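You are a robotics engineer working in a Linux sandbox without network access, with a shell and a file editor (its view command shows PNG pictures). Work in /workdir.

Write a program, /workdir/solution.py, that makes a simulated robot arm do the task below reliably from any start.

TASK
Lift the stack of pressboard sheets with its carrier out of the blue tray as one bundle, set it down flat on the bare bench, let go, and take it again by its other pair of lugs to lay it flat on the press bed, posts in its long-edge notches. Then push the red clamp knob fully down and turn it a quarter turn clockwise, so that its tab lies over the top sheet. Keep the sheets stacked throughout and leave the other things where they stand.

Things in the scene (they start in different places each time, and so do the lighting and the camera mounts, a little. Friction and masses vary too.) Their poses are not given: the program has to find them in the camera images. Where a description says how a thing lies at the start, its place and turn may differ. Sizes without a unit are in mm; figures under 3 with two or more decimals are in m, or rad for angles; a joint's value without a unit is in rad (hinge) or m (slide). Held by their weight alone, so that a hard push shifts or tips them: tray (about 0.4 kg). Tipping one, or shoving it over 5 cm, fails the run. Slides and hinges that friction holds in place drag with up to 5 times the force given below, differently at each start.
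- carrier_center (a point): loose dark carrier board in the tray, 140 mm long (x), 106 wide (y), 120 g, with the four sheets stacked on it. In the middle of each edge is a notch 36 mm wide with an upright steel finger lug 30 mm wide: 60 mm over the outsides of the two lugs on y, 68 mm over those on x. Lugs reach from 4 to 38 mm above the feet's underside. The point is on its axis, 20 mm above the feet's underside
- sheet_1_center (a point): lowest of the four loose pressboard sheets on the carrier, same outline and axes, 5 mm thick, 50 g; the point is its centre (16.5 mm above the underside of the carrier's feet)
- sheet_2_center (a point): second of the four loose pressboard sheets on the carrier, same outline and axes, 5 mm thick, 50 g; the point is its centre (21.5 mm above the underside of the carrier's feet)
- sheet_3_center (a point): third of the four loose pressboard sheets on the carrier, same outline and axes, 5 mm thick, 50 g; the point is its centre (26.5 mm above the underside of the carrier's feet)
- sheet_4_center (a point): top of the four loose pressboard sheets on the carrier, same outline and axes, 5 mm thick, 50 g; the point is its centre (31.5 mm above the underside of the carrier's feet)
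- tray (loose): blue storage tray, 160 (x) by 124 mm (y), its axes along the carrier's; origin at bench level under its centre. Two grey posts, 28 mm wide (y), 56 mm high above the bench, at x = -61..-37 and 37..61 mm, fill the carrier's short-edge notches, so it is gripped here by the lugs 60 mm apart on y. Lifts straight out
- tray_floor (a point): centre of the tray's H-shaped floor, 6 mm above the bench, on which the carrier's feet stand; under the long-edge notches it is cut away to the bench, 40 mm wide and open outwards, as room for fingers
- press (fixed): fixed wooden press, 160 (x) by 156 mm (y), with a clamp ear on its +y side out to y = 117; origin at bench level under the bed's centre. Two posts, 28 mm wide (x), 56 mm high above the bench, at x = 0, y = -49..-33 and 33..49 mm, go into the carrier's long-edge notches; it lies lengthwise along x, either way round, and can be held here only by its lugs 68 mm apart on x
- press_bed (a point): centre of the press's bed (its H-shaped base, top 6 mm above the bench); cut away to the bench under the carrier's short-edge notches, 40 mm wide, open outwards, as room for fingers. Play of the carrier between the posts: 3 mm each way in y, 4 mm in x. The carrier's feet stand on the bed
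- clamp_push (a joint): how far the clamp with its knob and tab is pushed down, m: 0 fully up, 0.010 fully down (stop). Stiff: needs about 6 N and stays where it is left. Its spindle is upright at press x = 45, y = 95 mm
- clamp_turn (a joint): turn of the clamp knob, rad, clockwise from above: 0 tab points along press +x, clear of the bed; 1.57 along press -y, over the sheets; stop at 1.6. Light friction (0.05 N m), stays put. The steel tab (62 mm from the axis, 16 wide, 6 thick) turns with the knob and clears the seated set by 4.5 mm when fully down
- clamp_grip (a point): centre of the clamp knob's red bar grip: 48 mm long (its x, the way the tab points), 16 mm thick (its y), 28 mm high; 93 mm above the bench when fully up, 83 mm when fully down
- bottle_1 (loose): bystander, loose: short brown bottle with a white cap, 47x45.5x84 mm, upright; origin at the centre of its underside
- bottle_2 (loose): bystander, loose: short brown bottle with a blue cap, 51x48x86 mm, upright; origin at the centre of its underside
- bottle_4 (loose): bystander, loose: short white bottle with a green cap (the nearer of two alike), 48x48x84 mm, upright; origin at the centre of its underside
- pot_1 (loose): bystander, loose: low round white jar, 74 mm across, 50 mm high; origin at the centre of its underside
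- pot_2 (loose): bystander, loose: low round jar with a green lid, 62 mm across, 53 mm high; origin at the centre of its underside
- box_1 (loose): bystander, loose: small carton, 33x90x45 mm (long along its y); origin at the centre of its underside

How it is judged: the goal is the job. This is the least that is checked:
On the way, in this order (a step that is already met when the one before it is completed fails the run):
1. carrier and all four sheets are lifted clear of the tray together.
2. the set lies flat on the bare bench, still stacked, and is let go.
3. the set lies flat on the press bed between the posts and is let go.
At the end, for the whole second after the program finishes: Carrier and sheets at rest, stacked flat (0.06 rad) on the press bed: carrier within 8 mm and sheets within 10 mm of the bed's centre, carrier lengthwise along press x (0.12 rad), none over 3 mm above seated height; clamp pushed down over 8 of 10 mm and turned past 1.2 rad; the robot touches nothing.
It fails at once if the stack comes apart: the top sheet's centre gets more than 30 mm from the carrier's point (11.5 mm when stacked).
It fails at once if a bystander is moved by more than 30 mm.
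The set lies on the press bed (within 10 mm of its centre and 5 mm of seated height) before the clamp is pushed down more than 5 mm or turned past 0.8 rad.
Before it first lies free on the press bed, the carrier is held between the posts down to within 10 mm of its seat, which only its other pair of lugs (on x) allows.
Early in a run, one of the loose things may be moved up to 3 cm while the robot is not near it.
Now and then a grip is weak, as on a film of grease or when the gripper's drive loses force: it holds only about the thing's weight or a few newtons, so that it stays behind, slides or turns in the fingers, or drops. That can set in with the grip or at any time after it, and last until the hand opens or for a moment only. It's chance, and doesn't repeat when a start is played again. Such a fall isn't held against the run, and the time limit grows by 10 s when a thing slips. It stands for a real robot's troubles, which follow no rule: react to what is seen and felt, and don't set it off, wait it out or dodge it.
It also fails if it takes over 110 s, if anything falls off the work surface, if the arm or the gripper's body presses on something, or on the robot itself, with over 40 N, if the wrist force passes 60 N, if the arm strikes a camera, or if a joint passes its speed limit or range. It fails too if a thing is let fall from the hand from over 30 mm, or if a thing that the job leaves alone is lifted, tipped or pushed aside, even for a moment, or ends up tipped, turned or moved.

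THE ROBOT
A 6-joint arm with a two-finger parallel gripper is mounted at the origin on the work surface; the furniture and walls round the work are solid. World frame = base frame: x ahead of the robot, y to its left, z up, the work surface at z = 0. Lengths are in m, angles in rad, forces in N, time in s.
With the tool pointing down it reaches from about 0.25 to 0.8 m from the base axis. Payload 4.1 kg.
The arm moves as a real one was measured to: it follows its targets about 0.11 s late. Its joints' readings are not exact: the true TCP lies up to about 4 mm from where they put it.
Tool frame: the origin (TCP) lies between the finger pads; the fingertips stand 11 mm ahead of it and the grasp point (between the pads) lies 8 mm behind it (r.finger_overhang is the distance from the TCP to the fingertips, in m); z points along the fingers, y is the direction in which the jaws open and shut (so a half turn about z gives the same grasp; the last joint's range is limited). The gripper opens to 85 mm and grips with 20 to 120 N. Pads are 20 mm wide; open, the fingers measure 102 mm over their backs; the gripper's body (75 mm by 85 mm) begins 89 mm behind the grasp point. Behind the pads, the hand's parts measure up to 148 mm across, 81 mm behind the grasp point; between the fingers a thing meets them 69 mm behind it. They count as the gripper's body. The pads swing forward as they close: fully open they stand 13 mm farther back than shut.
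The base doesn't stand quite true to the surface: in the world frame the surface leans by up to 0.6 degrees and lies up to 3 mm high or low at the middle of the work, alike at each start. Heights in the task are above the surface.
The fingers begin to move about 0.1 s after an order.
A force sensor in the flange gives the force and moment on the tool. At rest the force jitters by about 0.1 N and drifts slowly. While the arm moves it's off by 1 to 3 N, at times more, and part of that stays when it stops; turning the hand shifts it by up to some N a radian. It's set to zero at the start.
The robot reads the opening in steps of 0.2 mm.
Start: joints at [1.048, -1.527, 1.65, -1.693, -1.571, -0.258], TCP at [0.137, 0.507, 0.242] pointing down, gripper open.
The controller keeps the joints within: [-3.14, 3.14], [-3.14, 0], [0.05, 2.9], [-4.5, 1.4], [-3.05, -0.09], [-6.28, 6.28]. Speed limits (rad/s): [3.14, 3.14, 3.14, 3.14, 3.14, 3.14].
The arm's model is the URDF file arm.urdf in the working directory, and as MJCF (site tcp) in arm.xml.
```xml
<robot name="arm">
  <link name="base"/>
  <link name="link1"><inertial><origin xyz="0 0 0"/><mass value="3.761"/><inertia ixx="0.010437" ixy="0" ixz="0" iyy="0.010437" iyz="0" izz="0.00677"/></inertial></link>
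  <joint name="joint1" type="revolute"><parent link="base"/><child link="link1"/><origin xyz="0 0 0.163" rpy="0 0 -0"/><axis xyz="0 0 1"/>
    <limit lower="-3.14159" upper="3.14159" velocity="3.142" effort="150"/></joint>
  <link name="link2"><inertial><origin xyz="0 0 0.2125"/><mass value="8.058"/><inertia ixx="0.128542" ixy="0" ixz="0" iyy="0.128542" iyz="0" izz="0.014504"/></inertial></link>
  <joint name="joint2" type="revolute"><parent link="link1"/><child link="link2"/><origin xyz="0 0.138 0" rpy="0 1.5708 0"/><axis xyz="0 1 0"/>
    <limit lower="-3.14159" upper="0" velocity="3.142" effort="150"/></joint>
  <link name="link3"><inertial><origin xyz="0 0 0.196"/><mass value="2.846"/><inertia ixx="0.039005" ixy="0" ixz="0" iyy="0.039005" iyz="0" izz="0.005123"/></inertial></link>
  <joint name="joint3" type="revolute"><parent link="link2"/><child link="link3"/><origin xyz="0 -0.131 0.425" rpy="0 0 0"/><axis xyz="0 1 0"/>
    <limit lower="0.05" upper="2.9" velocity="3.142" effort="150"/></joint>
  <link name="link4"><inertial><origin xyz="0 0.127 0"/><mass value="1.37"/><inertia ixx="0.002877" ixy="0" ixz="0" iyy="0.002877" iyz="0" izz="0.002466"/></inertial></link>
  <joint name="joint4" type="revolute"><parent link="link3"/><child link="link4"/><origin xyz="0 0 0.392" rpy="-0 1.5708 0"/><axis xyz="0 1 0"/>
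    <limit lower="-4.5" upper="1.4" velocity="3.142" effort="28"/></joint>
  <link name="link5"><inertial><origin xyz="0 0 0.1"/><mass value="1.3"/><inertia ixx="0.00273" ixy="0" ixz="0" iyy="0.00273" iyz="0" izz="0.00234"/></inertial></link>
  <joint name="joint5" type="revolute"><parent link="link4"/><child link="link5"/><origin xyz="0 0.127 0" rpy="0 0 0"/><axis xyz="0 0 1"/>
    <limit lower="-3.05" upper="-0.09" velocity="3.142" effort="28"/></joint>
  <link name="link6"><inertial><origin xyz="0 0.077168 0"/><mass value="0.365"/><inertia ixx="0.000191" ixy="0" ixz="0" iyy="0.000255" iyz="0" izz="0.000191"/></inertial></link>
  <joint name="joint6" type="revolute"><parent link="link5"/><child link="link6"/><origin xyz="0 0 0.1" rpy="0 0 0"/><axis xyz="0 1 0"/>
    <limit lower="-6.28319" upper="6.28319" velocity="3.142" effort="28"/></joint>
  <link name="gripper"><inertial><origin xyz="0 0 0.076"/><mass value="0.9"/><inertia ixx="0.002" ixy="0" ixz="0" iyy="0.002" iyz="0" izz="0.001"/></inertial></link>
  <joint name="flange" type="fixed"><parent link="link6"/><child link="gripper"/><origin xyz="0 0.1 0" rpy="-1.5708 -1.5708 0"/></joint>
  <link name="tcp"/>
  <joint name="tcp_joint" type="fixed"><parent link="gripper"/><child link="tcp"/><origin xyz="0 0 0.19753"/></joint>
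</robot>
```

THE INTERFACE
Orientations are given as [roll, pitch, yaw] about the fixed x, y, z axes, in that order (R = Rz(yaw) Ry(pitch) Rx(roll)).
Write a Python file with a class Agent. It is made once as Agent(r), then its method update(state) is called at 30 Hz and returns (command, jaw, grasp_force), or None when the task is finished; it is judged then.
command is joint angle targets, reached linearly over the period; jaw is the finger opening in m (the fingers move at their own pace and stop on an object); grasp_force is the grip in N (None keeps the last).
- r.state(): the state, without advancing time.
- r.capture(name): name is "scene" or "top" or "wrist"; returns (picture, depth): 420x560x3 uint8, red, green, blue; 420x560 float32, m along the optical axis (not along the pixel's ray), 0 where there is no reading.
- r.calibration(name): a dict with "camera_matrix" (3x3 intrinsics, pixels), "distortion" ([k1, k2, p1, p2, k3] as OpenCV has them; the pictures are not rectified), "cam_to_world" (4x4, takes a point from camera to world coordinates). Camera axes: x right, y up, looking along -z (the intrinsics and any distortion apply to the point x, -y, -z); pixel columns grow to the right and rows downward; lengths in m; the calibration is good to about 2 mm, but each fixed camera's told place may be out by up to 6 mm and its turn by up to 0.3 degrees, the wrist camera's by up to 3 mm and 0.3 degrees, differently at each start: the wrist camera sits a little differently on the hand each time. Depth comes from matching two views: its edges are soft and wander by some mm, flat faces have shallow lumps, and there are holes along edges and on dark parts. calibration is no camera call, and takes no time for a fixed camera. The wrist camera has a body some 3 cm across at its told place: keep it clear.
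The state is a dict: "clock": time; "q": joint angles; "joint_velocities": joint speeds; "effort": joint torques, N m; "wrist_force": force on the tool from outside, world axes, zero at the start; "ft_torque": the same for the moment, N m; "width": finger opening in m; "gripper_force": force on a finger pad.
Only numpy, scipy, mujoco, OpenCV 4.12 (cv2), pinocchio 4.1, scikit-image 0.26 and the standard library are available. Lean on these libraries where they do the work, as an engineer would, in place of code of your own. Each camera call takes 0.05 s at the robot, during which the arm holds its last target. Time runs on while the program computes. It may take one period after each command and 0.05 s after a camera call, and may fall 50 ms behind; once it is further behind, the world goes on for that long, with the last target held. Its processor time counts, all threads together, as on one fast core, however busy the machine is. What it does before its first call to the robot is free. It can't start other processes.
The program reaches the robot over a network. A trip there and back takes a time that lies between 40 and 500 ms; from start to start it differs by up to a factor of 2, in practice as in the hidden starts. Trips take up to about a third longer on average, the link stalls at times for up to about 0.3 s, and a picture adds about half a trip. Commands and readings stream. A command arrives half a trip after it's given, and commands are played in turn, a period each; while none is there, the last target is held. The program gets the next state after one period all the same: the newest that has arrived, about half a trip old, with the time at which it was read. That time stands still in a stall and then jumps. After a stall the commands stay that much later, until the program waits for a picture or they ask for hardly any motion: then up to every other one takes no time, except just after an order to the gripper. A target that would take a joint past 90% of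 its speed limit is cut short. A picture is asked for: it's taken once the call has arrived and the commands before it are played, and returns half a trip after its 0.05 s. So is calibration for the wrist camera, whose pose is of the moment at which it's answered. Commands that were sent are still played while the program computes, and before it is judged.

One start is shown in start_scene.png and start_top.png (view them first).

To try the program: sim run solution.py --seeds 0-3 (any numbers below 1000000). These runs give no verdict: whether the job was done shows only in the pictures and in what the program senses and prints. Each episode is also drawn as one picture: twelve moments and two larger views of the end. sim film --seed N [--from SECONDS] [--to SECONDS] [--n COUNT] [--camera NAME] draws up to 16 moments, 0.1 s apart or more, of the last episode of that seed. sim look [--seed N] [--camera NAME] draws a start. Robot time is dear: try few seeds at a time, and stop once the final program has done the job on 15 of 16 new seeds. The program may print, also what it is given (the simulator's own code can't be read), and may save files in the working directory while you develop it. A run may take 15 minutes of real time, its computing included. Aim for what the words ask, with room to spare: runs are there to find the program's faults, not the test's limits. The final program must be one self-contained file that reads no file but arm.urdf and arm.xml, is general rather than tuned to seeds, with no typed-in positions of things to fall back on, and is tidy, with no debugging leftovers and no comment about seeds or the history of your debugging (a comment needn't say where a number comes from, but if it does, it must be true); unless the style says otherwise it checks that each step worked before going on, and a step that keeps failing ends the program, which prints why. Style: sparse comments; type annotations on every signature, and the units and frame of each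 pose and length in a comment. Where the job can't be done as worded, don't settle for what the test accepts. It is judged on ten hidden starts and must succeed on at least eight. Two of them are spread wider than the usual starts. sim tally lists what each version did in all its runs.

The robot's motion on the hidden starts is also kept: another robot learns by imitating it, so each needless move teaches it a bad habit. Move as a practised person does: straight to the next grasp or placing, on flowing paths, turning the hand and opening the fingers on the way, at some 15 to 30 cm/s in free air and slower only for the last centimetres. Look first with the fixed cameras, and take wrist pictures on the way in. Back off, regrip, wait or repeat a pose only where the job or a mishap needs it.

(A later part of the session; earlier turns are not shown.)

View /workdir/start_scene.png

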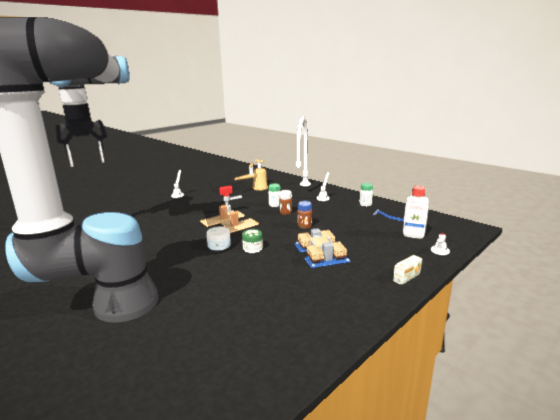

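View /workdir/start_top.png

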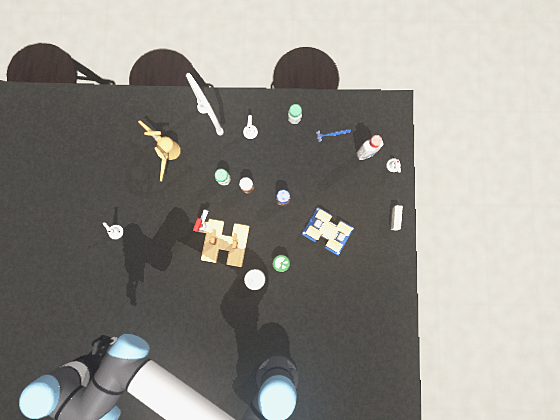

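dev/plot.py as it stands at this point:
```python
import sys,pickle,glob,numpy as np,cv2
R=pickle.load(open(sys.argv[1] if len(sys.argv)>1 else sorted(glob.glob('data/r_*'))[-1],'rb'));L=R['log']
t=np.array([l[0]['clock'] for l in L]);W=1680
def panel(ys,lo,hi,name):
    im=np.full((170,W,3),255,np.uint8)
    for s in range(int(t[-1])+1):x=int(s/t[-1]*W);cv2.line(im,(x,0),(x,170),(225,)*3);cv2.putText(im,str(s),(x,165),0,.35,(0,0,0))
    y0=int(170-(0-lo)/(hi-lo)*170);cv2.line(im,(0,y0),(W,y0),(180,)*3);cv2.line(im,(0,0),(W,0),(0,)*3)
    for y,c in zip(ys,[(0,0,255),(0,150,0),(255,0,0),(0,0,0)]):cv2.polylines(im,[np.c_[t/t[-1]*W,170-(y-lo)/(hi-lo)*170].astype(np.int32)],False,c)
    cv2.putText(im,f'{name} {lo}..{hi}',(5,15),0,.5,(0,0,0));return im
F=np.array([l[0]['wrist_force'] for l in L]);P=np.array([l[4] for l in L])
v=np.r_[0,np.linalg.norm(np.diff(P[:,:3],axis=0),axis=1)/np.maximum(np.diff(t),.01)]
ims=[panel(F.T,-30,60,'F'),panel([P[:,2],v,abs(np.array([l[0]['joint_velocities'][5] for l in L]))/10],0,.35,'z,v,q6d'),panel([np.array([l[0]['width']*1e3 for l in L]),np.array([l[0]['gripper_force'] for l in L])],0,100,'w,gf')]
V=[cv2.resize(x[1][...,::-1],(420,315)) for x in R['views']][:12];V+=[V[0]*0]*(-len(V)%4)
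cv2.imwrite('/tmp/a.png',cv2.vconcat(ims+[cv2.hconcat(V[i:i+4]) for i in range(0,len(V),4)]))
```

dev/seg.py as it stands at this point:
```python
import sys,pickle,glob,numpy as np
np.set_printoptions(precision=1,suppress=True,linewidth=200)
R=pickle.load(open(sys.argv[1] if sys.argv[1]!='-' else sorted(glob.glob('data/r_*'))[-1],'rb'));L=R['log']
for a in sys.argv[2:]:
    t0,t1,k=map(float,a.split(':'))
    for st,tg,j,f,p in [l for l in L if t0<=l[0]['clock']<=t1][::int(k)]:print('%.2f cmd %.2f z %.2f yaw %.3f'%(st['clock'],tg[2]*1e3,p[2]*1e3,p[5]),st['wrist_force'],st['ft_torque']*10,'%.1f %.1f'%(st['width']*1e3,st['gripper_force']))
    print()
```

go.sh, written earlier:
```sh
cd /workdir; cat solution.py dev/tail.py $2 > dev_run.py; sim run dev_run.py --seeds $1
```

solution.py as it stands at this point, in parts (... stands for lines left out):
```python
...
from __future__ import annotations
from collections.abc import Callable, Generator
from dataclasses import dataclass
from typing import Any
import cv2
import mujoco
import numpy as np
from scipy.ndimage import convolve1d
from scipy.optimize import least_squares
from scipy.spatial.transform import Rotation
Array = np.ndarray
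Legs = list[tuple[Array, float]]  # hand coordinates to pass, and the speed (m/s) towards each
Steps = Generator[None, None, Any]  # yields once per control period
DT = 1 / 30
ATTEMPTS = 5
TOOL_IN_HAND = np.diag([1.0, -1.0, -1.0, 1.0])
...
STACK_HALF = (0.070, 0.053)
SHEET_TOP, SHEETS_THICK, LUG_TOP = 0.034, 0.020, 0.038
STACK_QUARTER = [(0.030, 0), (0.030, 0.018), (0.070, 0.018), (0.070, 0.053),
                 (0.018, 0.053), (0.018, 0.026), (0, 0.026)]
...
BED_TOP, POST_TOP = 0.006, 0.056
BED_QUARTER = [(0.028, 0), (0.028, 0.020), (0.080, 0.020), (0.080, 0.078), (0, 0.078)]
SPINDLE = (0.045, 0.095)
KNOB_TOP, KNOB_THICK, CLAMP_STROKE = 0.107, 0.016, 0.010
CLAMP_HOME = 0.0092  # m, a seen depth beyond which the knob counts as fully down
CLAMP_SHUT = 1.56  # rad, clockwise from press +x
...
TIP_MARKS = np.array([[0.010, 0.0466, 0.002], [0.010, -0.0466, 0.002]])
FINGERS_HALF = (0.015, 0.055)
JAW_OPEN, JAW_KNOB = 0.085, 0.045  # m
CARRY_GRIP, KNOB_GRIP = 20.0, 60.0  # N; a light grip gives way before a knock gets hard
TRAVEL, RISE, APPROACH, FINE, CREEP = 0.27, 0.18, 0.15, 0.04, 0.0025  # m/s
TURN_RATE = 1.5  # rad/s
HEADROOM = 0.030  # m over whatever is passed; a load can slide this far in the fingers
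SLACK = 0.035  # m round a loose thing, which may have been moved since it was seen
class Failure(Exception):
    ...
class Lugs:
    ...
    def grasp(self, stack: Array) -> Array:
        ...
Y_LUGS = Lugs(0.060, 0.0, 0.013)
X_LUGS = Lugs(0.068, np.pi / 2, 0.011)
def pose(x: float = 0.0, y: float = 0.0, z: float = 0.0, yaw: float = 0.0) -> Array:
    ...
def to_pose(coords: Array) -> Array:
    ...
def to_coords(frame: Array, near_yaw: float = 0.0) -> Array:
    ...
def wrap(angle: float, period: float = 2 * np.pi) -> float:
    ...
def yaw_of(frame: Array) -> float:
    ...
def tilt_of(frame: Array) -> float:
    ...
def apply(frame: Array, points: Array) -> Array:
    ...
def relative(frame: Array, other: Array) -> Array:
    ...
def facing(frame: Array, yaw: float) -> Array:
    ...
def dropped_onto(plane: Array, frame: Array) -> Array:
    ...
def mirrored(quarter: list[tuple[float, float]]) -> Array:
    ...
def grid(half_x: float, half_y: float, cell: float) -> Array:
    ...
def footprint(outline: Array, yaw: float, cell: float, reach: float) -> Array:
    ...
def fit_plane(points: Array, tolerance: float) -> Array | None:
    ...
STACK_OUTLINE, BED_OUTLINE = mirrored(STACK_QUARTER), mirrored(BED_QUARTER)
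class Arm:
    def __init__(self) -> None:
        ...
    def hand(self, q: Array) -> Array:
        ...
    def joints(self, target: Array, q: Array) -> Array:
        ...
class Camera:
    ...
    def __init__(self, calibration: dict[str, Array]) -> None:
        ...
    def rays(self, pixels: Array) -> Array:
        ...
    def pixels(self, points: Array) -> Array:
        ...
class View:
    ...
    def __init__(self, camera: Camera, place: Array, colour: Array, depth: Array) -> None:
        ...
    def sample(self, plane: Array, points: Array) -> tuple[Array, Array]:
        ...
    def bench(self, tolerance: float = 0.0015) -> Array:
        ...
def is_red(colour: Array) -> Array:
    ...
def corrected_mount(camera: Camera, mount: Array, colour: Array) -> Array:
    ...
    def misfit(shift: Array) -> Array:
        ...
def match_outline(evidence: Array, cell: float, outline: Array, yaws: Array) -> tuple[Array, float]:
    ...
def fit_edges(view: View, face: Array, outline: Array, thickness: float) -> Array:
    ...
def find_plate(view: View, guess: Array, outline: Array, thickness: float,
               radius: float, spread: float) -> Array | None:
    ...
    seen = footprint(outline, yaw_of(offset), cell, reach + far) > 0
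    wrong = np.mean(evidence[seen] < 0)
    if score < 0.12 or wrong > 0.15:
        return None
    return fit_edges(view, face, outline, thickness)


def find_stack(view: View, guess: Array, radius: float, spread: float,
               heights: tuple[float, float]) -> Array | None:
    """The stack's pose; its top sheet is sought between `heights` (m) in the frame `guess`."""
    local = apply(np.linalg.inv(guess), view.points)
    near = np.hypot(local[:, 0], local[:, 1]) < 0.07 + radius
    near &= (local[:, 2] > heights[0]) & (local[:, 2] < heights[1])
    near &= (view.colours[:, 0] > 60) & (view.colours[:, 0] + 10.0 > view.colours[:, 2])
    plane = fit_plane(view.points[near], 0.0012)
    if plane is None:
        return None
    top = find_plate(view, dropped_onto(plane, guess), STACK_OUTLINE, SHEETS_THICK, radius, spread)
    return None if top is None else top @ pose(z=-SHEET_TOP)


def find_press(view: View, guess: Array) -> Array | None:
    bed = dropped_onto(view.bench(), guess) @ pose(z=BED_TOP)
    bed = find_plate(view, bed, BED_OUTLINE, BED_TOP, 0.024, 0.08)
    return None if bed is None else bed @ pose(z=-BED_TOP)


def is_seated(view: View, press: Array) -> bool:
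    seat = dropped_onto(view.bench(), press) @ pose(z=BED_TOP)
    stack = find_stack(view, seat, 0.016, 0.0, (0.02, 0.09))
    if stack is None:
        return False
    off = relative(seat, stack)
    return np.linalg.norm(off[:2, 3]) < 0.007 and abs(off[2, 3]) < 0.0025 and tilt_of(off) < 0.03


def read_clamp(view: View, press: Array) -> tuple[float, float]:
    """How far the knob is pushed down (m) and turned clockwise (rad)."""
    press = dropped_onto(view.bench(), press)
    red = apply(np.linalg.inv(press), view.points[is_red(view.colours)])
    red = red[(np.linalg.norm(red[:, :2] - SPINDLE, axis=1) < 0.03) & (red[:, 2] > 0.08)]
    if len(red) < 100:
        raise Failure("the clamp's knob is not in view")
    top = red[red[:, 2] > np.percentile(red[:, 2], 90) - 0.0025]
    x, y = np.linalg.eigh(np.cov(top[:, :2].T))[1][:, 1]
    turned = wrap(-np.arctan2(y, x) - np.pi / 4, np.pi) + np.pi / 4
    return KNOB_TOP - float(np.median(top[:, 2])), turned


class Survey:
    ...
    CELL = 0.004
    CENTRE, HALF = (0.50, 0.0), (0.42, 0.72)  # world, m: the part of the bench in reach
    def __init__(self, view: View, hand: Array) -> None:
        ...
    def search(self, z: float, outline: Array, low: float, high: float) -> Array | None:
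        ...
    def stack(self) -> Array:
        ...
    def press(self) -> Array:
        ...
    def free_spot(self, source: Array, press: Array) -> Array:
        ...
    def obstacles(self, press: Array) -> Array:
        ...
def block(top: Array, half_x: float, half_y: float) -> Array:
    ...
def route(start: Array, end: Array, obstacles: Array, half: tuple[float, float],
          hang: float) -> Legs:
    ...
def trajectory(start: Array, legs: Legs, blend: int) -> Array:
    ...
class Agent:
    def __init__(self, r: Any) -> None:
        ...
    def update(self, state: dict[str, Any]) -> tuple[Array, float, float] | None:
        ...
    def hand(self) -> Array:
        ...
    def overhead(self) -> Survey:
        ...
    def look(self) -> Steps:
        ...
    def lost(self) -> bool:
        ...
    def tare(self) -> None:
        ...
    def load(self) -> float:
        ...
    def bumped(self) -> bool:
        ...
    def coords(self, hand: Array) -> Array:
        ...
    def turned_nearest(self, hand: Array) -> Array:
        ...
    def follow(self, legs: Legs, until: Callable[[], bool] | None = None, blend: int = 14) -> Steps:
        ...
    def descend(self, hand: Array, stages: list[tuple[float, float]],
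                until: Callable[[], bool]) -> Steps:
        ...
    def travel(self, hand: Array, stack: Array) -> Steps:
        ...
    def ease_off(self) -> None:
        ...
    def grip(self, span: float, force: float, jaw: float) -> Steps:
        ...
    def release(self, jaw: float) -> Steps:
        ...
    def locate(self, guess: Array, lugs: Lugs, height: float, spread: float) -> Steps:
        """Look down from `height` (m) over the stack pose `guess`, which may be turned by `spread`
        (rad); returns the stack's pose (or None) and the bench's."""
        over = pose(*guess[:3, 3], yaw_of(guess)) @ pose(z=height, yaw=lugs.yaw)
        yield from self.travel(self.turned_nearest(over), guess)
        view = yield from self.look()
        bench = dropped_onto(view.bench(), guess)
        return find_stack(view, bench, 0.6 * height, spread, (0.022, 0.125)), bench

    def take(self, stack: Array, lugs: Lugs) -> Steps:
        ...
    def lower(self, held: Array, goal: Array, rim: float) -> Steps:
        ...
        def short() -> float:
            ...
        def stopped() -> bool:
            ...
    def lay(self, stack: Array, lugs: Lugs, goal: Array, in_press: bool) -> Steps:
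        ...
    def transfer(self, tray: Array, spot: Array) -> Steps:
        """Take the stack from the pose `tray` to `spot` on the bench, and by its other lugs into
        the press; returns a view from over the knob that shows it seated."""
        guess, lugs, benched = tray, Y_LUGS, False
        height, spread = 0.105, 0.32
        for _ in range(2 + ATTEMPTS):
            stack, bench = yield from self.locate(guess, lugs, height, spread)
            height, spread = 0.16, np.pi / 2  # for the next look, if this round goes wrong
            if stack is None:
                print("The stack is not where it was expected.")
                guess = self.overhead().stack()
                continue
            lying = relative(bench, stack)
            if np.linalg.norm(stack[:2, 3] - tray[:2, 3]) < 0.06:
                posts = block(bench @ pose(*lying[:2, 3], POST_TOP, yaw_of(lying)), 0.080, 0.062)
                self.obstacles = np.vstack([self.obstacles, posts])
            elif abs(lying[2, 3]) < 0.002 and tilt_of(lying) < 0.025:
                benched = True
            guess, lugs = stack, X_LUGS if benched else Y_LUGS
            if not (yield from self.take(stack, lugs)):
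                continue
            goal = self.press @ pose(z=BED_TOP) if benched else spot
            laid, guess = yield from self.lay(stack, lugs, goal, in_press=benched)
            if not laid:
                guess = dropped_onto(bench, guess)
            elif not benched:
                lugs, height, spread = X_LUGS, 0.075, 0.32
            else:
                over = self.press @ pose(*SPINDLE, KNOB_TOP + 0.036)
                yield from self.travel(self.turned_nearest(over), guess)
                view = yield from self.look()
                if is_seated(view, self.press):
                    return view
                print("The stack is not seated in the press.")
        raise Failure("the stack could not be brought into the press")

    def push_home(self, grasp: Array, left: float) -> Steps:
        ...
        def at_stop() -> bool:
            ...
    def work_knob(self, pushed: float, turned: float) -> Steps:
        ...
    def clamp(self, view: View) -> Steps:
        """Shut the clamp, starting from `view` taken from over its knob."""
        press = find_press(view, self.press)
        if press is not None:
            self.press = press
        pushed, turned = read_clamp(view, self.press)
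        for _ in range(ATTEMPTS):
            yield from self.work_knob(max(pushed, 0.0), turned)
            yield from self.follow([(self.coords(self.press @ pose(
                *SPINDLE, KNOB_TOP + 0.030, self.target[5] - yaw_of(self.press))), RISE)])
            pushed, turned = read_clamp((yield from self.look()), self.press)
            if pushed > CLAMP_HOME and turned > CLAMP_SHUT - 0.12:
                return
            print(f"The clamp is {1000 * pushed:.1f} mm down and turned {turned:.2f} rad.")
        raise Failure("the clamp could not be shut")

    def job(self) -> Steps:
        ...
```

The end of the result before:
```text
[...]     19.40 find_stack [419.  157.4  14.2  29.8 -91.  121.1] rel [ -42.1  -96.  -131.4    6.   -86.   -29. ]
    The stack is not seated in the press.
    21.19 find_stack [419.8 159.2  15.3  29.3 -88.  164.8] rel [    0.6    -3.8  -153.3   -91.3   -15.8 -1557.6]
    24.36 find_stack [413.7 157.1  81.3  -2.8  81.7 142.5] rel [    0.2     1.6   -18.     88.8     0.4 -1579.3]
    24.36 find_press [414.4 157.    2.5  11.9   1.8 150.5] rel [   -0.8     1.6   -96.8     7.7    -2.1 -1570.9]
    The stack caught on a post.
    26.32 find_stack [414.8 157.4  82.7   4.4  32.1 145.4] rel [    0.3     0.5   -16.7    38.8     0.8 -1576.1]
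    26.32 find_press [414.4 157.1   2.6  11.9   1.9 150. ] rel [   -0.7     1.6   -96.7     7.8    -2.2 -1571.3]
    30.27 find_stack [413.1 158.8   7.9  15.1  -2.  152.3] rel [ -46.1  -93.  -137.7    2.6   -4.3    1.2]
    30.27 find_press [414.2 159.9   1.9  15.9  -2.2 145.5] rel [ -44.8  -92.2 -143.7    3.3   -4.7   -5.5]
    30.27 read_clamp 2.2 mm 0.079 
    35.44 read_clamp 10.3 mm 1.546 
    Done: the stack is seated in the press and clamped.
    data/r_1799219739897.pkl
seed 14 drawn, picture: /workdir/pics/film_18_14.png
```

```bash
cd /workdir; sim film --seed 12 --from 7.6 --to 24.2 --n 16 --camera wrist; sim film --seed 13 --from 15.2 --to 18.8 --n 12 --camera wrist; python3 dev/plot.py data/r_1799219739897.pkl; cp /tmp/a.png /tmp/b.png;  python3 dev/plot.py data/r_1799219535209.pkl
```

View /workdir/pics/film_16_12.png

View /workdir/pics/film_17_13.png

View /tmp/b.png

View /tmp/a.png

```text
picture: /workdir/pics/part_1_12.png
picture: /workdir/pics/part_2_13.png
```

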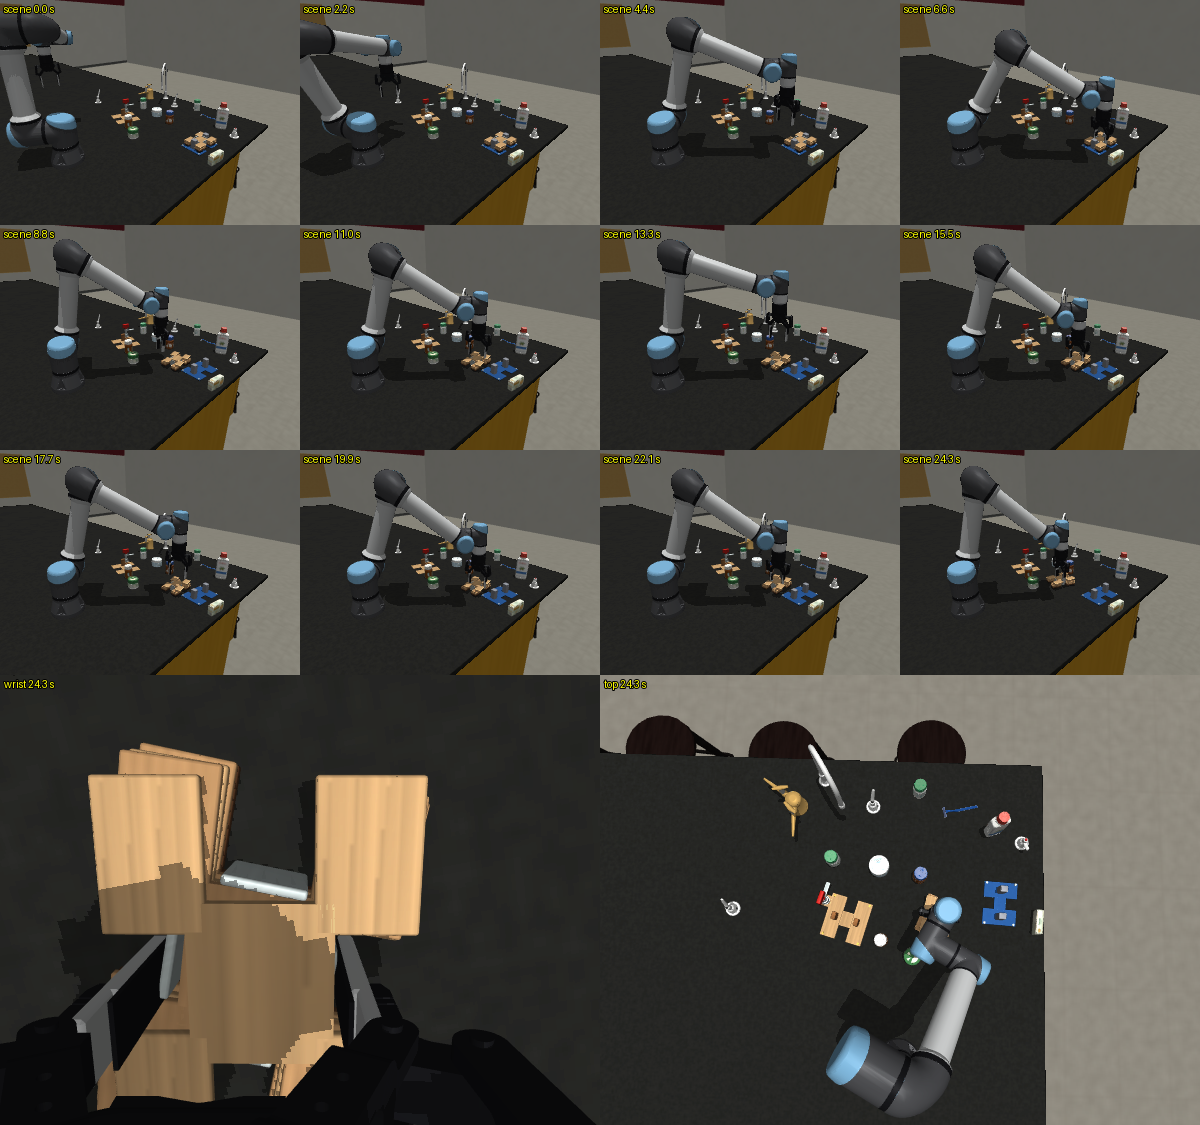

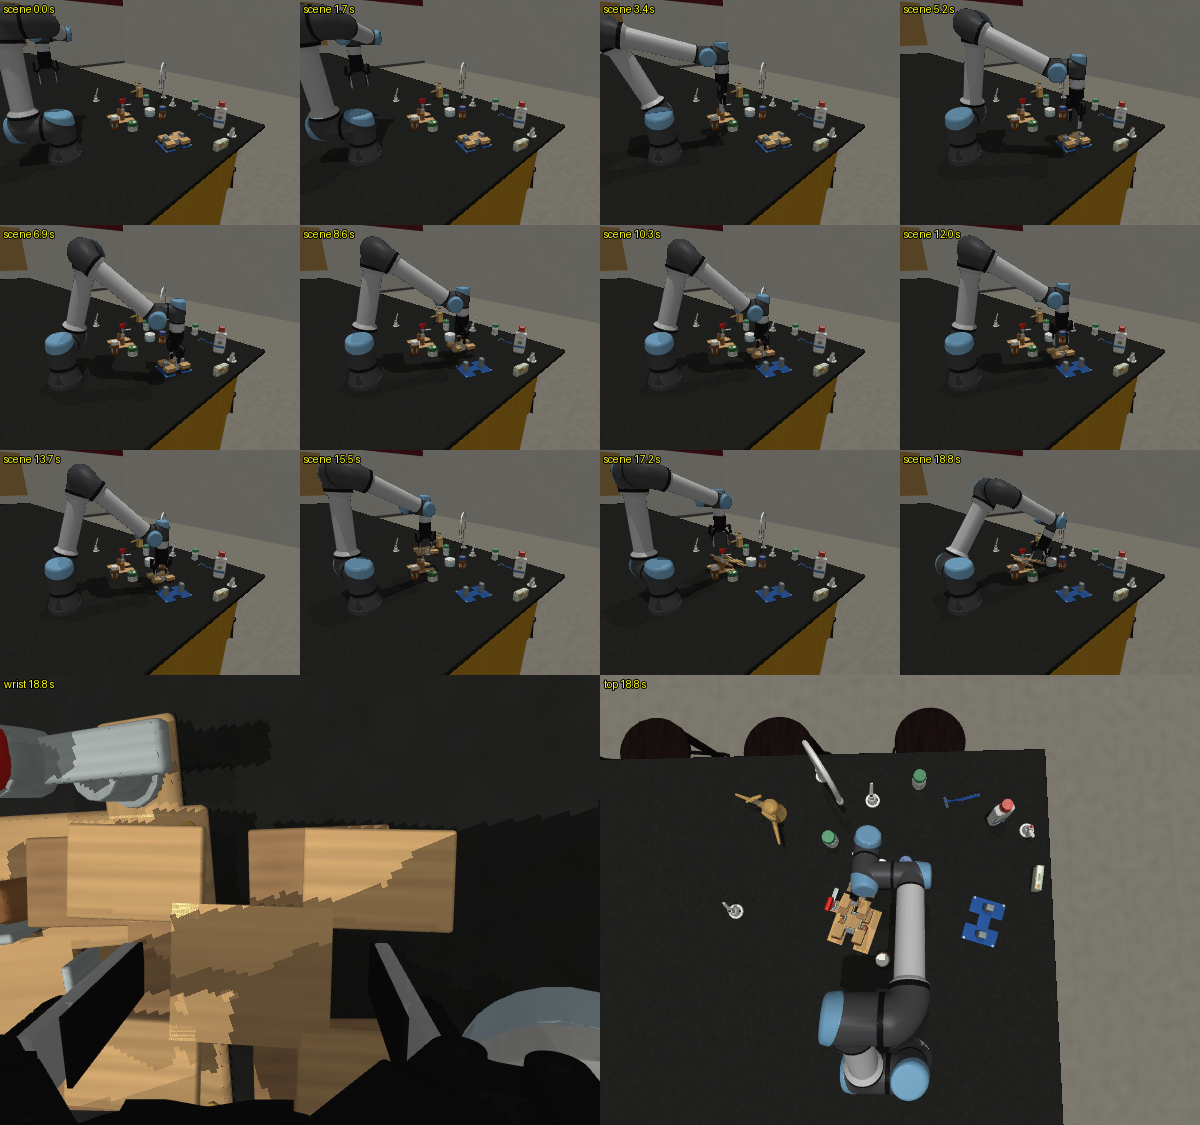

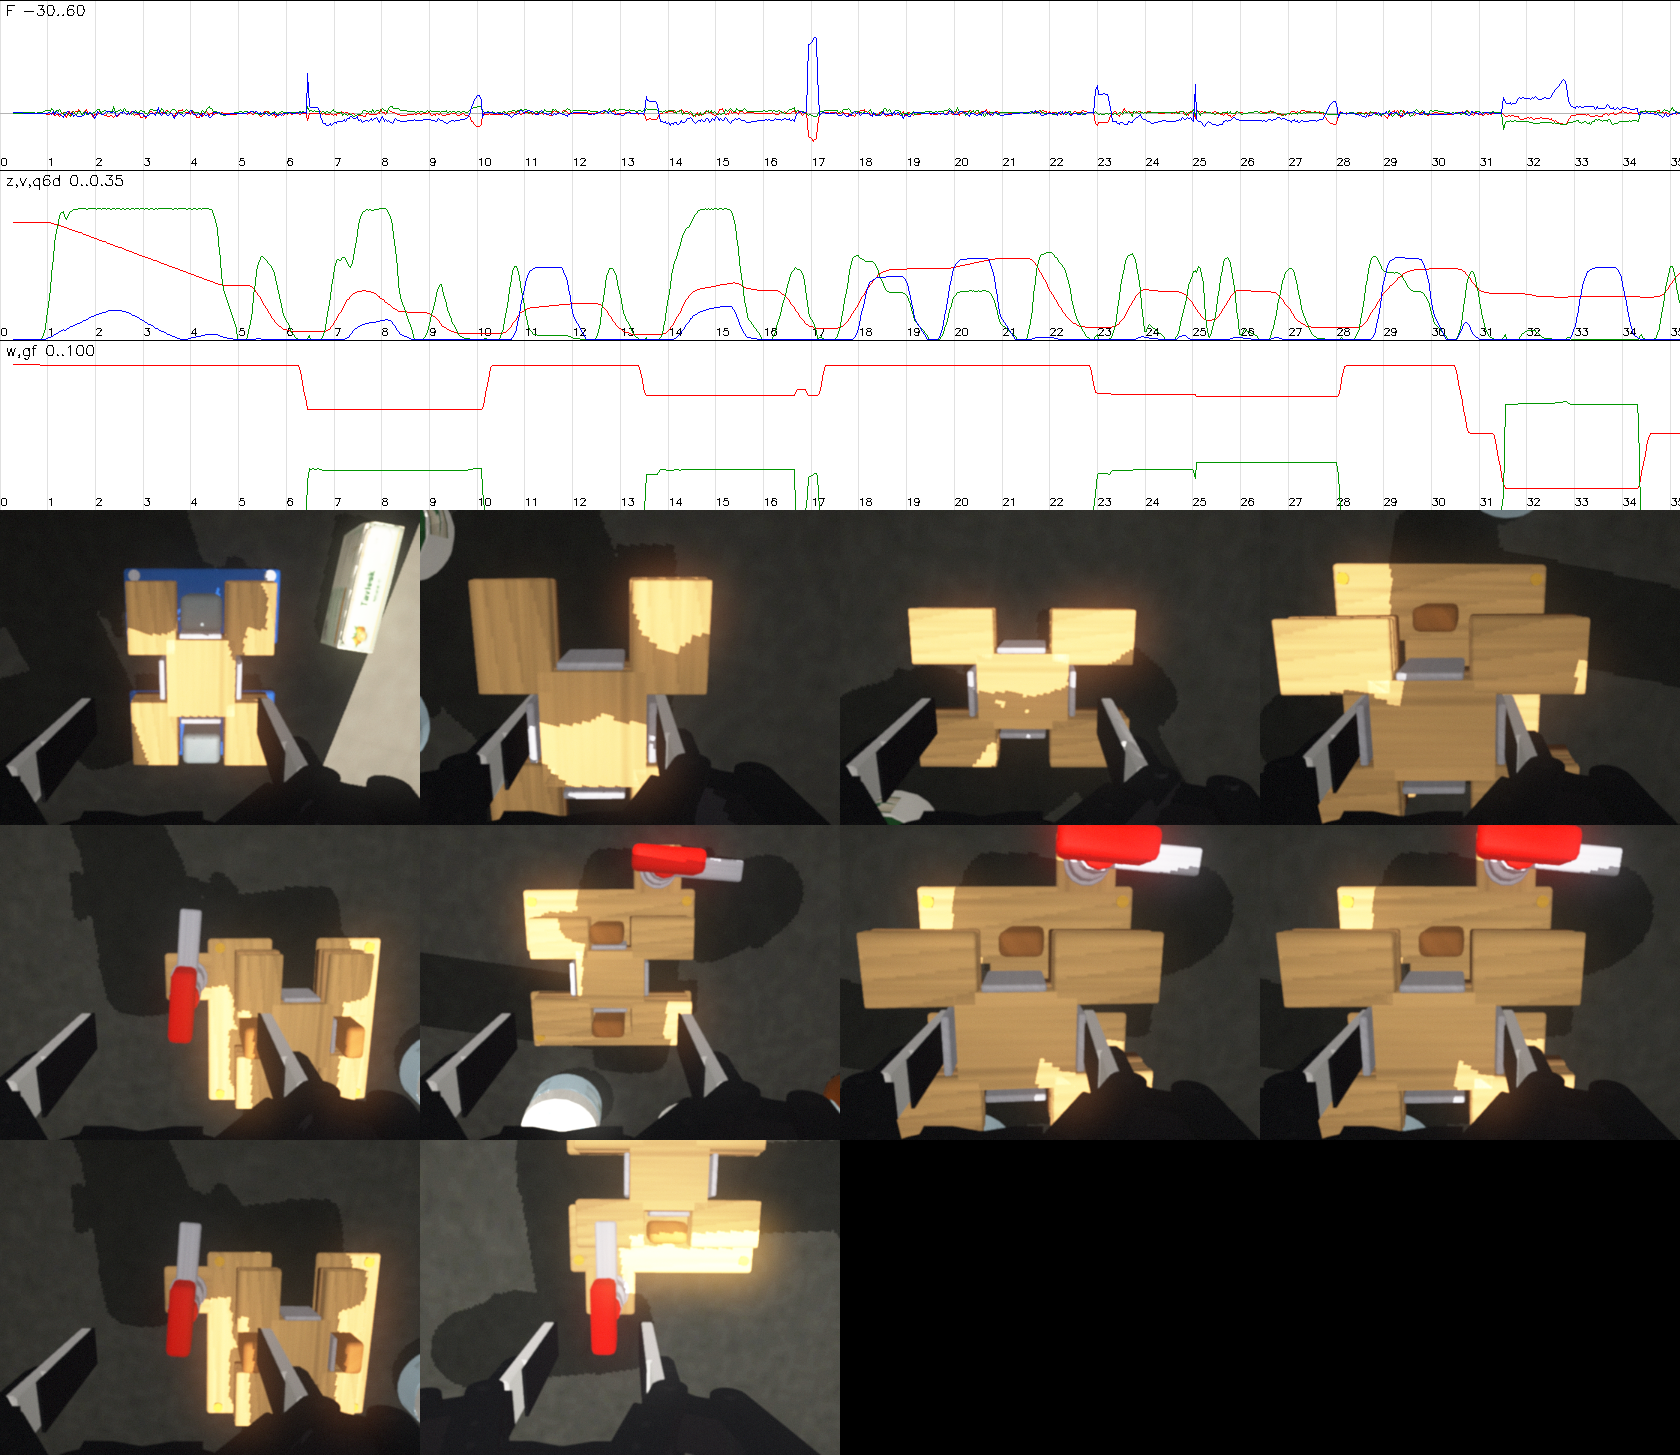

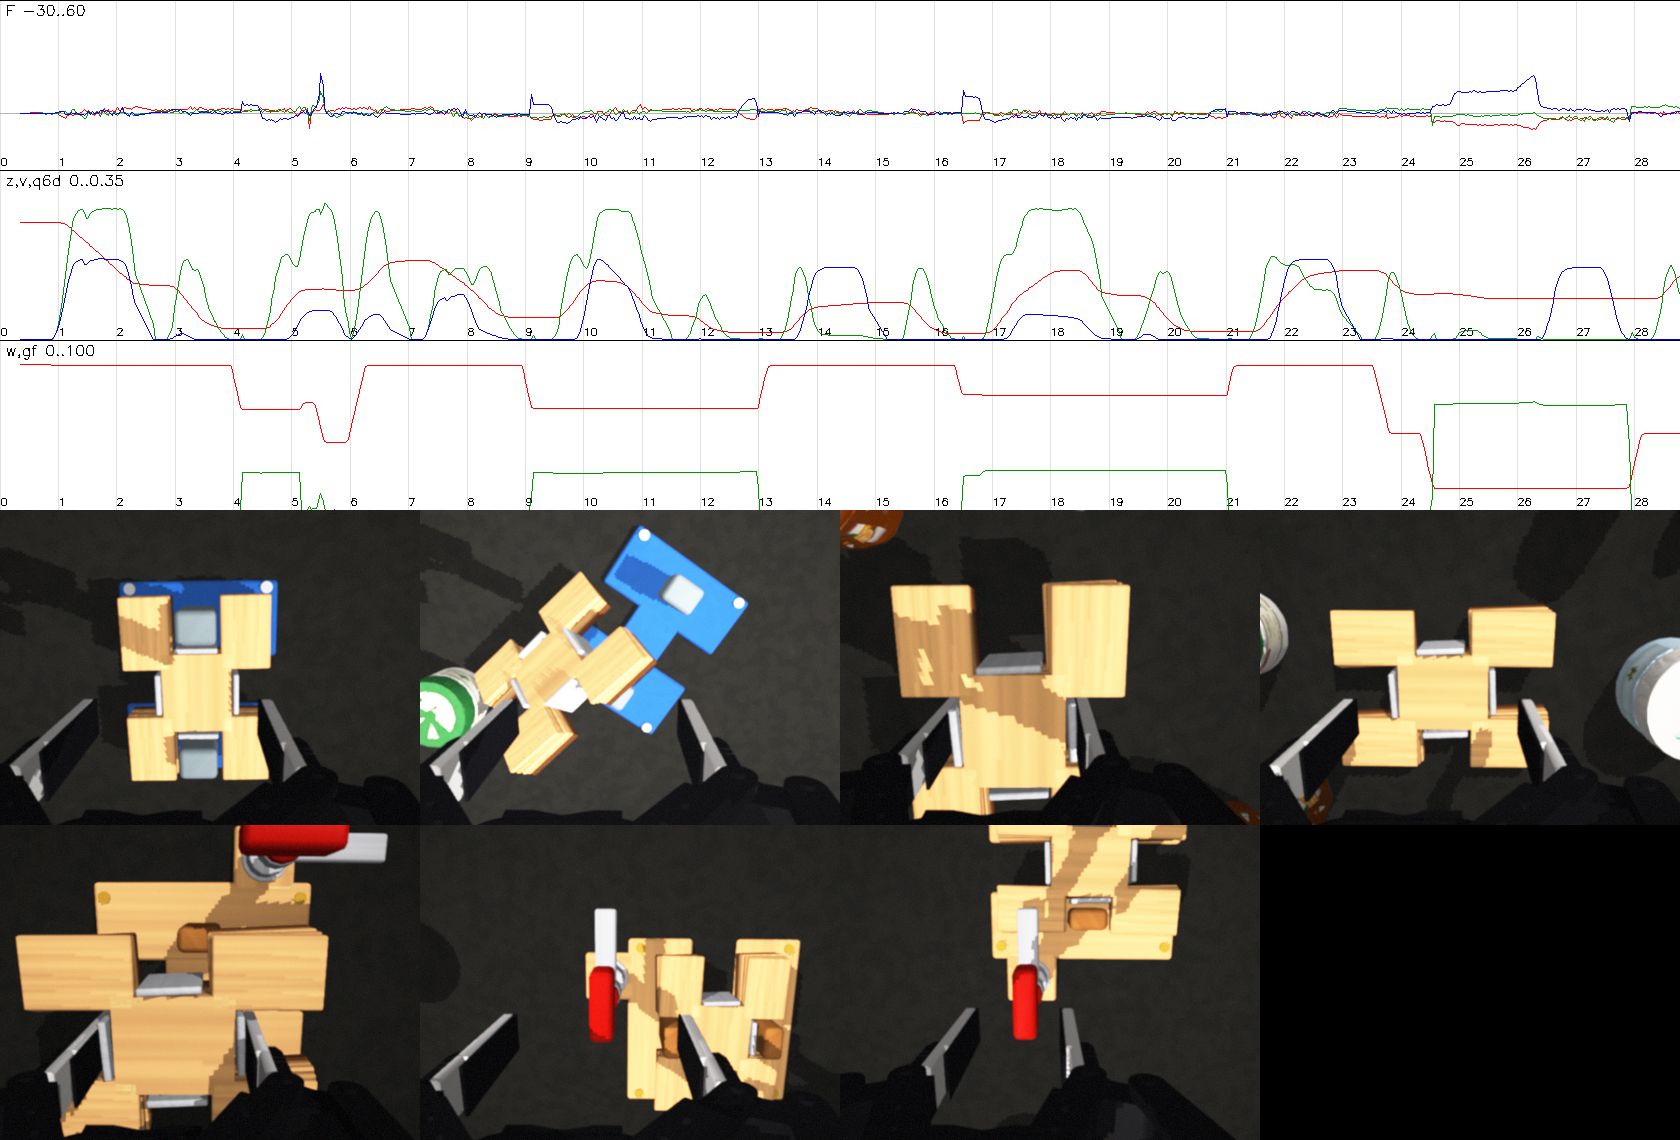

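```bash
cd /workdir; cat > dev/edit3.py <<'E'
s=open('solution.py').read()
def rep(a,b):
    global s
    assert s.count(a)==1,a
    s=s.replace(a,b)
rep("def find_press(",'''def slots_clear(view: View, stack: Array, lugs: Lugs) -> bool:
    """Whether the open fingers can come down beside the lugs of the stack at the pose `stack`."""
    x, y, z = apply(np.linalg.inv(stack @ pose(yaw=lugs.yaw)), view.points).T
    in_slot = (np.abs(x) < 0.010) & (np.abs(np.abs(y) - 0.047) < 0.004) & (z > 0.014) & (z < 0.045)
    return bool(in_slot.sum() < 12)


def find_press(''')
rep("    return np.linalg.norm(off[:2, 3]) < 0.007 and abs(off[2, 3]) < 0.0025 and tilt_of(off) < 0.03","    return bool(np.linalg.norm(off[:2, 3]) < 0.007 and abs(off[2, 3]) < 0.0025 and tilt_of(off) < 0.03)")
rep("returns the stack's pose (or None) and the bench's.","returns the view, the stack's pose (or None) and the bench's.")
rep("        return find_stack(view, bench, 0.6","        return view, find_stack(view, bench, 0.6")
rep("            stack, bench = yield from self.locate","            view, stack, bench = yield from self.locate")
rep("""            if not (yield from self.take(stack, lugs)):
""","""            if not slots_clear(view, stack, lugs):
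                print("There is no room for the fingers at the lugs: the sheets may have shifted.")
                continue
            if not (yield from self.take(stack, lugs)):
""")
rep("""            yield from self.follow([(self.coords(self.press @ pose(
                *SPINDLE, KNOB_TOP + 0.030, self.target[5] - yaw_of(self.press))), RISE)])
""","""            clear = np.r_[self.target[:2], self.press[2, 3] + KNOB_TOP + 0.030, self.target[3:]]
            yield from self.follow([(clear, RISE)])
""")
open('solution.py','w').write(s)
E
python3 dev/edit3.py; cat > dev/off2.py <<'E'
import sys,time;sys.path.insert(0,'.')
import solution as S
from solution import *
import pickle,glob
np.set_printoptions(precision=2,suppress=True)
d=pickle.load(open(sorted(glob.glob('data/p0*'))[0],'rb'));cam=Camera(d['wrist'][1]);top=Camera(d['top'][1]);h0=Arm().hand(d['st']['q'])
sc=[];mo=S.match_outline
def m(*a):
    r=mo(*a);sc.append(r[1]);return r
S.match_outline=m
for f in sorted(glob.glob('data/r_*')):
    R=pickle.load(open(f,'rb'));sc.clear()
    s=Survey(View(top,*R['top'][0]),h0);s.stack();s.press();out=[np.array(sc)]
    cnt=[];ws=[]
    for n,i,a,r in R['ev']:
        v=View(cam,*R['views'][i][:3])
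        if n!='read_clamp':sc.clear();getattr(S,n)(v,*a);ws.append(sc[-1])
        if n=='find_stack' and a[-1]==(0.022,0.125):
            c=[]
            for l in(Y_LUGS,X_LUGS):
                x,y,z=apply(np.linalg.inv(r@pose(yaw=l.yaw)),v.points).T
                c.append(int(((abs(x)<.01)&(abs(abs(y)-.047)<.004)&(z>.014)&(z<.045)).sum()))
            cnt.append(c)
    print(out[0],np.array(ws),cnt)
E
python3 dev/off2.py
```

```text
[0.72 0.74 0.75 0.82] [0.78 0.56 0.77 0.58 0.27 0.37 0.26] [[0, 0], [0, 3]]
[0.71 0.77 0.77 0.83] [0.8  0.55 0.78 0.57 0.25 0.6  0.36] [[0, 0], [0, 4]]
[0.77 0.79 0.76 0.83] [0.78 0.58 0.78 0.57 0.25 0.61 0.35] [[0, 0], [0, 2]]
[0.72 0.77 0.71 0.77] [0.75 0.55 0.78 0.55 0.28 0.57 0.36] [[6, 0], [0, 1]]
[0.73 0.79 0.75 0.81] [0.75 0.56 0.77 0.56 0.32 0.61 0.35] [[0, 0], [0, 6]]
[0.79 0.78 0.76 0.78] [0.79 0.56 0.78 0.56 0.29 0.61 0.35] [[0, 0], [0, 0]]
[0.75 0.79 0.75 0.82] [0.78 0.55 0.76 0.56 0.28 0.56 0.35] [[0, 0], [0, 1]]
[0.69 0.77 0.73 0.77] [0.78 0.55 0.77 0.56 0.28 0.59 0.36] [[0, 0], [0, 1]]
[0.77 0.78 0.81 0.83] [0.78 0.8  0.8  0.55 0.77 0.56 0.28 0.59 0.35] [[0, 0], [0, 0], [0, 0], [0, 0]]
[0.7  0.77 0.74 0.79] [0.78 0.55 0.78 0.56 0.31 0.62 0.35] [[0, 0], [0, 5]]
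[0.75 0.79 0.74 0.84] [0.79 0.56 0.77 0.57 0.29 0.61 0.37] [[1, 0], [0, 2]]
[0.73 0.77 0.78 0.79] [0.76 0.81 0.56 0.77 0.57 0.3  0.6  0.37] [[0, 0], [6, 6], [0, 0]]
[0.69 0.78 0.82 0.85] [0.76 0.56 0.77 0.57 0.33 0.63 0.82 0.59 0.27 0.59 0.28 0.61 0.37] [[0, 0], [0, 2], [134, 0]]
```

```bash
cd /workdir; sed -i 's/(np.abs(x) < 0.010) & (np.abs(np.abs(y) - 0.047) < 0.004) & (z > 0.014)/(np.abs(x) < 0.009) \& (np.abs(np.abs(y) - 0.047) < 0.004) \& (z > 0.018)/' solution.py; sed -i 's/abs(x)<.01)/abs(x)<.009)/;s/z>.014/z>.018/' dev/off2.py; python3 dev/off2.py | sed 's/.*\] \[\[/[[/'
cat > dev/inj2.py <<'E'

_B=Agent
class Agent(_B):
    weak=False;count=0
    def push_home(s,*a):
        s.count+=1;s.weak=s.count==1
        r=yield from super().push_home(*a)
        s.weak=s.count==2;return r
    def release(s,jaw):
        s.weak=False;yield from super().release(jaw)
    def update(s,st):
        r=super().update(st)
        return r if r is None or not s.weak else (r[0],.018 if s.count==1 else .034,r[2])
E
bash dev/go.sh 15 dev/inj2.py | grep -v release
sed "s/COND/not ip and d0>d1/" dev/inj.py > dev/inj_now.py; bash dev/go.sh 12 dev/inj_now.py | grep -v release
```

```text
[[0, 0], [0, 3]]
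[[0, 0], [0, 3]]
[[0, 0], [0, 2]]
[[6, 0], [0, 1]]
[[0, 0], [0, 5]]
[[0, 0], [0, 0]]
[[0, 0], [0, 1]]
[[0, 0], [0, 1]]
[[0, 0], [0, 0], [0, 0], [0, 0]]
[[0, 0], [0, 5]]
[[0, 0], [0, 2]]
[[0, 0], [5, 4], [0, 0]]
[[0, 0], [0, 1], [115, 0]]
seed 15: ran (25.33 s)
  peaks (forces smoothed over 0.04 s; joint_speed as a share of its limit): {'wrist_N': 20.86, 'joint_speed': 0.53}
  printed:
    2.68 find_stack [ 424.8  277.7    8.9    7.6   -1.7 2438.1] rel [  -4.    -3.3 -108.    -7.    -3.5   -6.3]
    7.25 find_stack [ 350.8 -148.3   41.    10.9    4.8 2727.5] rel [  1.1   0.5 -13.4   0.7  -0.3  -2.4]
    10.82 find_stack [ 350.  -147.7   -0.3    5.5    1.4 2719.8] rel [  -0.1    1.2  -74.5    3.6   -4.5 1562.3]
    14.32 find_stack [ 403.8 -354.9   84.1   12.3    4.5 3019.9] rel [  -0.3    0.3  -11.7    0.5   -0.7 1575.8]
    14.32 find_press [ 408.1 -361.2   -2.6    2.8   -0.1 -110. ] rel [   -6.9    -5.2   -98.4    -5.3     8.2 -1554.2]
    18.38 find_stack [ 407.8 -358.9    3.2   11.     0.  -105.7] rel [ -45.6  -92.8 -137.2    8.2    1.     3.7]
    18.38 find_press [ 408.4 -357.8   -2.7   12.1   -0.1 -111.2] rel [ -45.1  -91.6 -143.2    9.3    1.    -1.8]
    18.38 read_clamp 0.9 mm 0.180 
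    23.98 read_clamp 10.2 mm 1.551 
    Done: the stack is seated in the press and clamped.
    data/r_1799219956710.pkl
seed 15 drawn, picture: /workdir/pics/film_19_15.png
1 run
seed 12: stopped at 14.46 s: the force at the wrist passed 60 N (14.46 s, 0.11 s of it while the program computed)
  peaks (forces smoothed over 0.04 s; joint_speed as a share of its limit): {'wrist_N': 61.07, 'joint_speed': 0.29}
  printed:
    5.06 find_stack [ 570.9 -360.6    3.6   10.8   -5.3 3068.3] rel [    5.6    -6.   -105.6    11.2    -4.3 -3118.4]
    INJECT 7.7917 [ 539.5 -233.2  103.6]
    The stack slipped out of the fingers.
    9.78 find_stack [  514.7  -231.9    18.    -68.1    73.3 -3091.4] rel [   -0.    -62.9  -141.6   -79.2    61.3 -2926.7]
    13.67 find_stack [ 514.3 -122.9   34.3   68.3  -90.1 2922.4] rel [   3.1   -2.1  -19.1   72.7  -76.8 3111.6]
seed 12 drawn, picture: /workdir/pics/film_20_12.png
1 run
```

```bash
cd /workdir; python3 dev/seg.py data/r_1799219956710.pkl 19.5:23.2:5; cat >> dev/off2.py <<'E'
R=pickle.load(open(sorted(glob.glob('data/r_*'))[4],'rb'))
for n,i,a,r in R['ev']:
    if n=='find_stack' and i==2:
        v=View(cam,*R['views'][i][:3]);P=apply(np.linalg.inv(r@pose(yaw=X_LUGS.yaw)),v.points);x,y,z=P.T
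        print(P[(abs(x)<.009)&(abs(abs(y)-.047)<.004)&(z>.018)&(z<.045)]*1e3)
E
python3 dev/off2.py | tail -7
```

```text
19.52 cmd 92.48 z 92.48 yaw -0.291 [ 0.8 -2.4  0.6] [ 0.4 -0.1 -0.7] 25.3 0.0
19.68 cmd 92.20 z 92.86 yaw -0.292 [-1.8 -4.8  5.8] [-6.   7.1 -0.2] 12.6 62.2
19.85 cmd 89.14 z 92.85 yaw -0.292 [-1.3 -5.   1.4] [-6.4  6.  -0.2] 13.2 52.4
20.02 cmd 85.81 z 91.48 yaw -0.291 [-2.  -0.5 12.2] [ 6.1  9.7 -0.9] 17.9 5.6
20.18 cmd 83.50 z 88.45 yaw -0.291 [-2.1 -1.1 11.9] [ 5.5  9.4 -0.8] 17.9 5.6
20.35 cmd 83.07 z 85.30 yaw -0.291 [-2.3 -0.6 11.8] [ 4.9  9.  -0.8] 17.9 5.6
20.52 cmd 82.65 z 84.06 yaw -0.291 [-1.5 -1.1 11.8] [ 4.9  9.2 -0.9] 17.9 5.5
20.68 cmd 82.24 z 83.61 yaw -0.291 [-2.  -0.9 11.8] [ 5.2  9.3 -1. ] 17.9 5.5
20.85 cmd 81.82 z 83.19 yaw -0.291 [-2.  -1.1 11.8] [ 5.2  9.3 -0.9] 17.9 5.5
21.02 cmd 81.40 z 82.78 yaw -0.291 [-2.1 -1.4 11.9] [ 5.1  9.2 -0.8] 17.9 5.5
21.18 cmd 80.99 z 82.45 yaw -0.291 [-2.7 -1.4 14.6] [ 6.5 11.2 -1. ] 17.9 6.9
21.35 cmd 82.39 z 82.30 yaw -0.291 [-3.8 -0.1 19.3] [ 9.4 14.9 -0.9] 17.9 9.2
21.52 cmd 82.39 z 82.80 yaw -0.292 [-3.3 -4.5 13.8] [-4.4 12.4 -0.5] 13.8 44.8
21.68 cmd 82.39 z 83.01 yaw -0.334 [-2.3 -5.2  8.2] [-5.   7.9  1.5] 12.8 65.0
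21.85 cmd 82.39 z 83.01 yaw -0.506 [-1.6 -3.7  8.2] [-3.6  6.3  1.8] 12.8 65.0
22.02 cmd 82.39 z 83.01 yaw -0.747 [-0.9 -5.3  7.8] [-2.6  3.7  1.4] 12.8 65.1
22.18 cmd 82.39 z 83.02 yaw -0.996 [-1.9 -5.9  6.4] [-2.2  1.1  1.4] 12.8 64.6
22.35 cmd 82.39 z 83.01 yaw -1.246 [-0.5 -4.8  8.1] [-2.6 -1.7  1.4] 12.8 63.9
22.52 cmd 82.39 z 83.02 yaw -1.487 [ 1.3 -5.3  7.6] [-3.8 -4.7  1.3] 12.8 63.0
22.68 cmd 82.39 z 83.02 yaw -1.637 [-0.9 -5.7  5.4] [-4.5 -6.4  1.2] 12.8 62.5
22.85 cmd 82.39 z 83.02 yaw -1.668 [-0.7 -4.6  5.9] [-4.7 -6.7  1.1] 12.8 62.5
23.02 cmd 82.63 z 82.42 yaw -1.671 [-1.3 -3.2  0.9] [ 0.4 -0.6 -1. ] 32.3 0.0
23.18 cmd 91.99 z 82.40 yaw -1.671 [-1.4 -3.5  0.7] [ 0.5 -0.6 -0.7] 44.9 0.0

[0.69 0.78 0.82 0.85] [0.76 0.56 0.77 0.57 0.33 0.63 0.82 0.59 0.27 0.59 0.28 0.61 0.37] [[0, 0], [0, 1], [115, 0]]
[0.73 0.75 0.78 0.8 ] [0.77 0.56 0.79 0.55 0.25 0.58 0.36] [[0, 0], [0, 1]]
[[ 0.48 46.01 44.79]
 [ 1.09 50.93 42.8 ]
 [ 5.35 46.55 41.72]
 [ 8.89 47.61 34.12]
 [ 8.92 46.53 42.78]]
```

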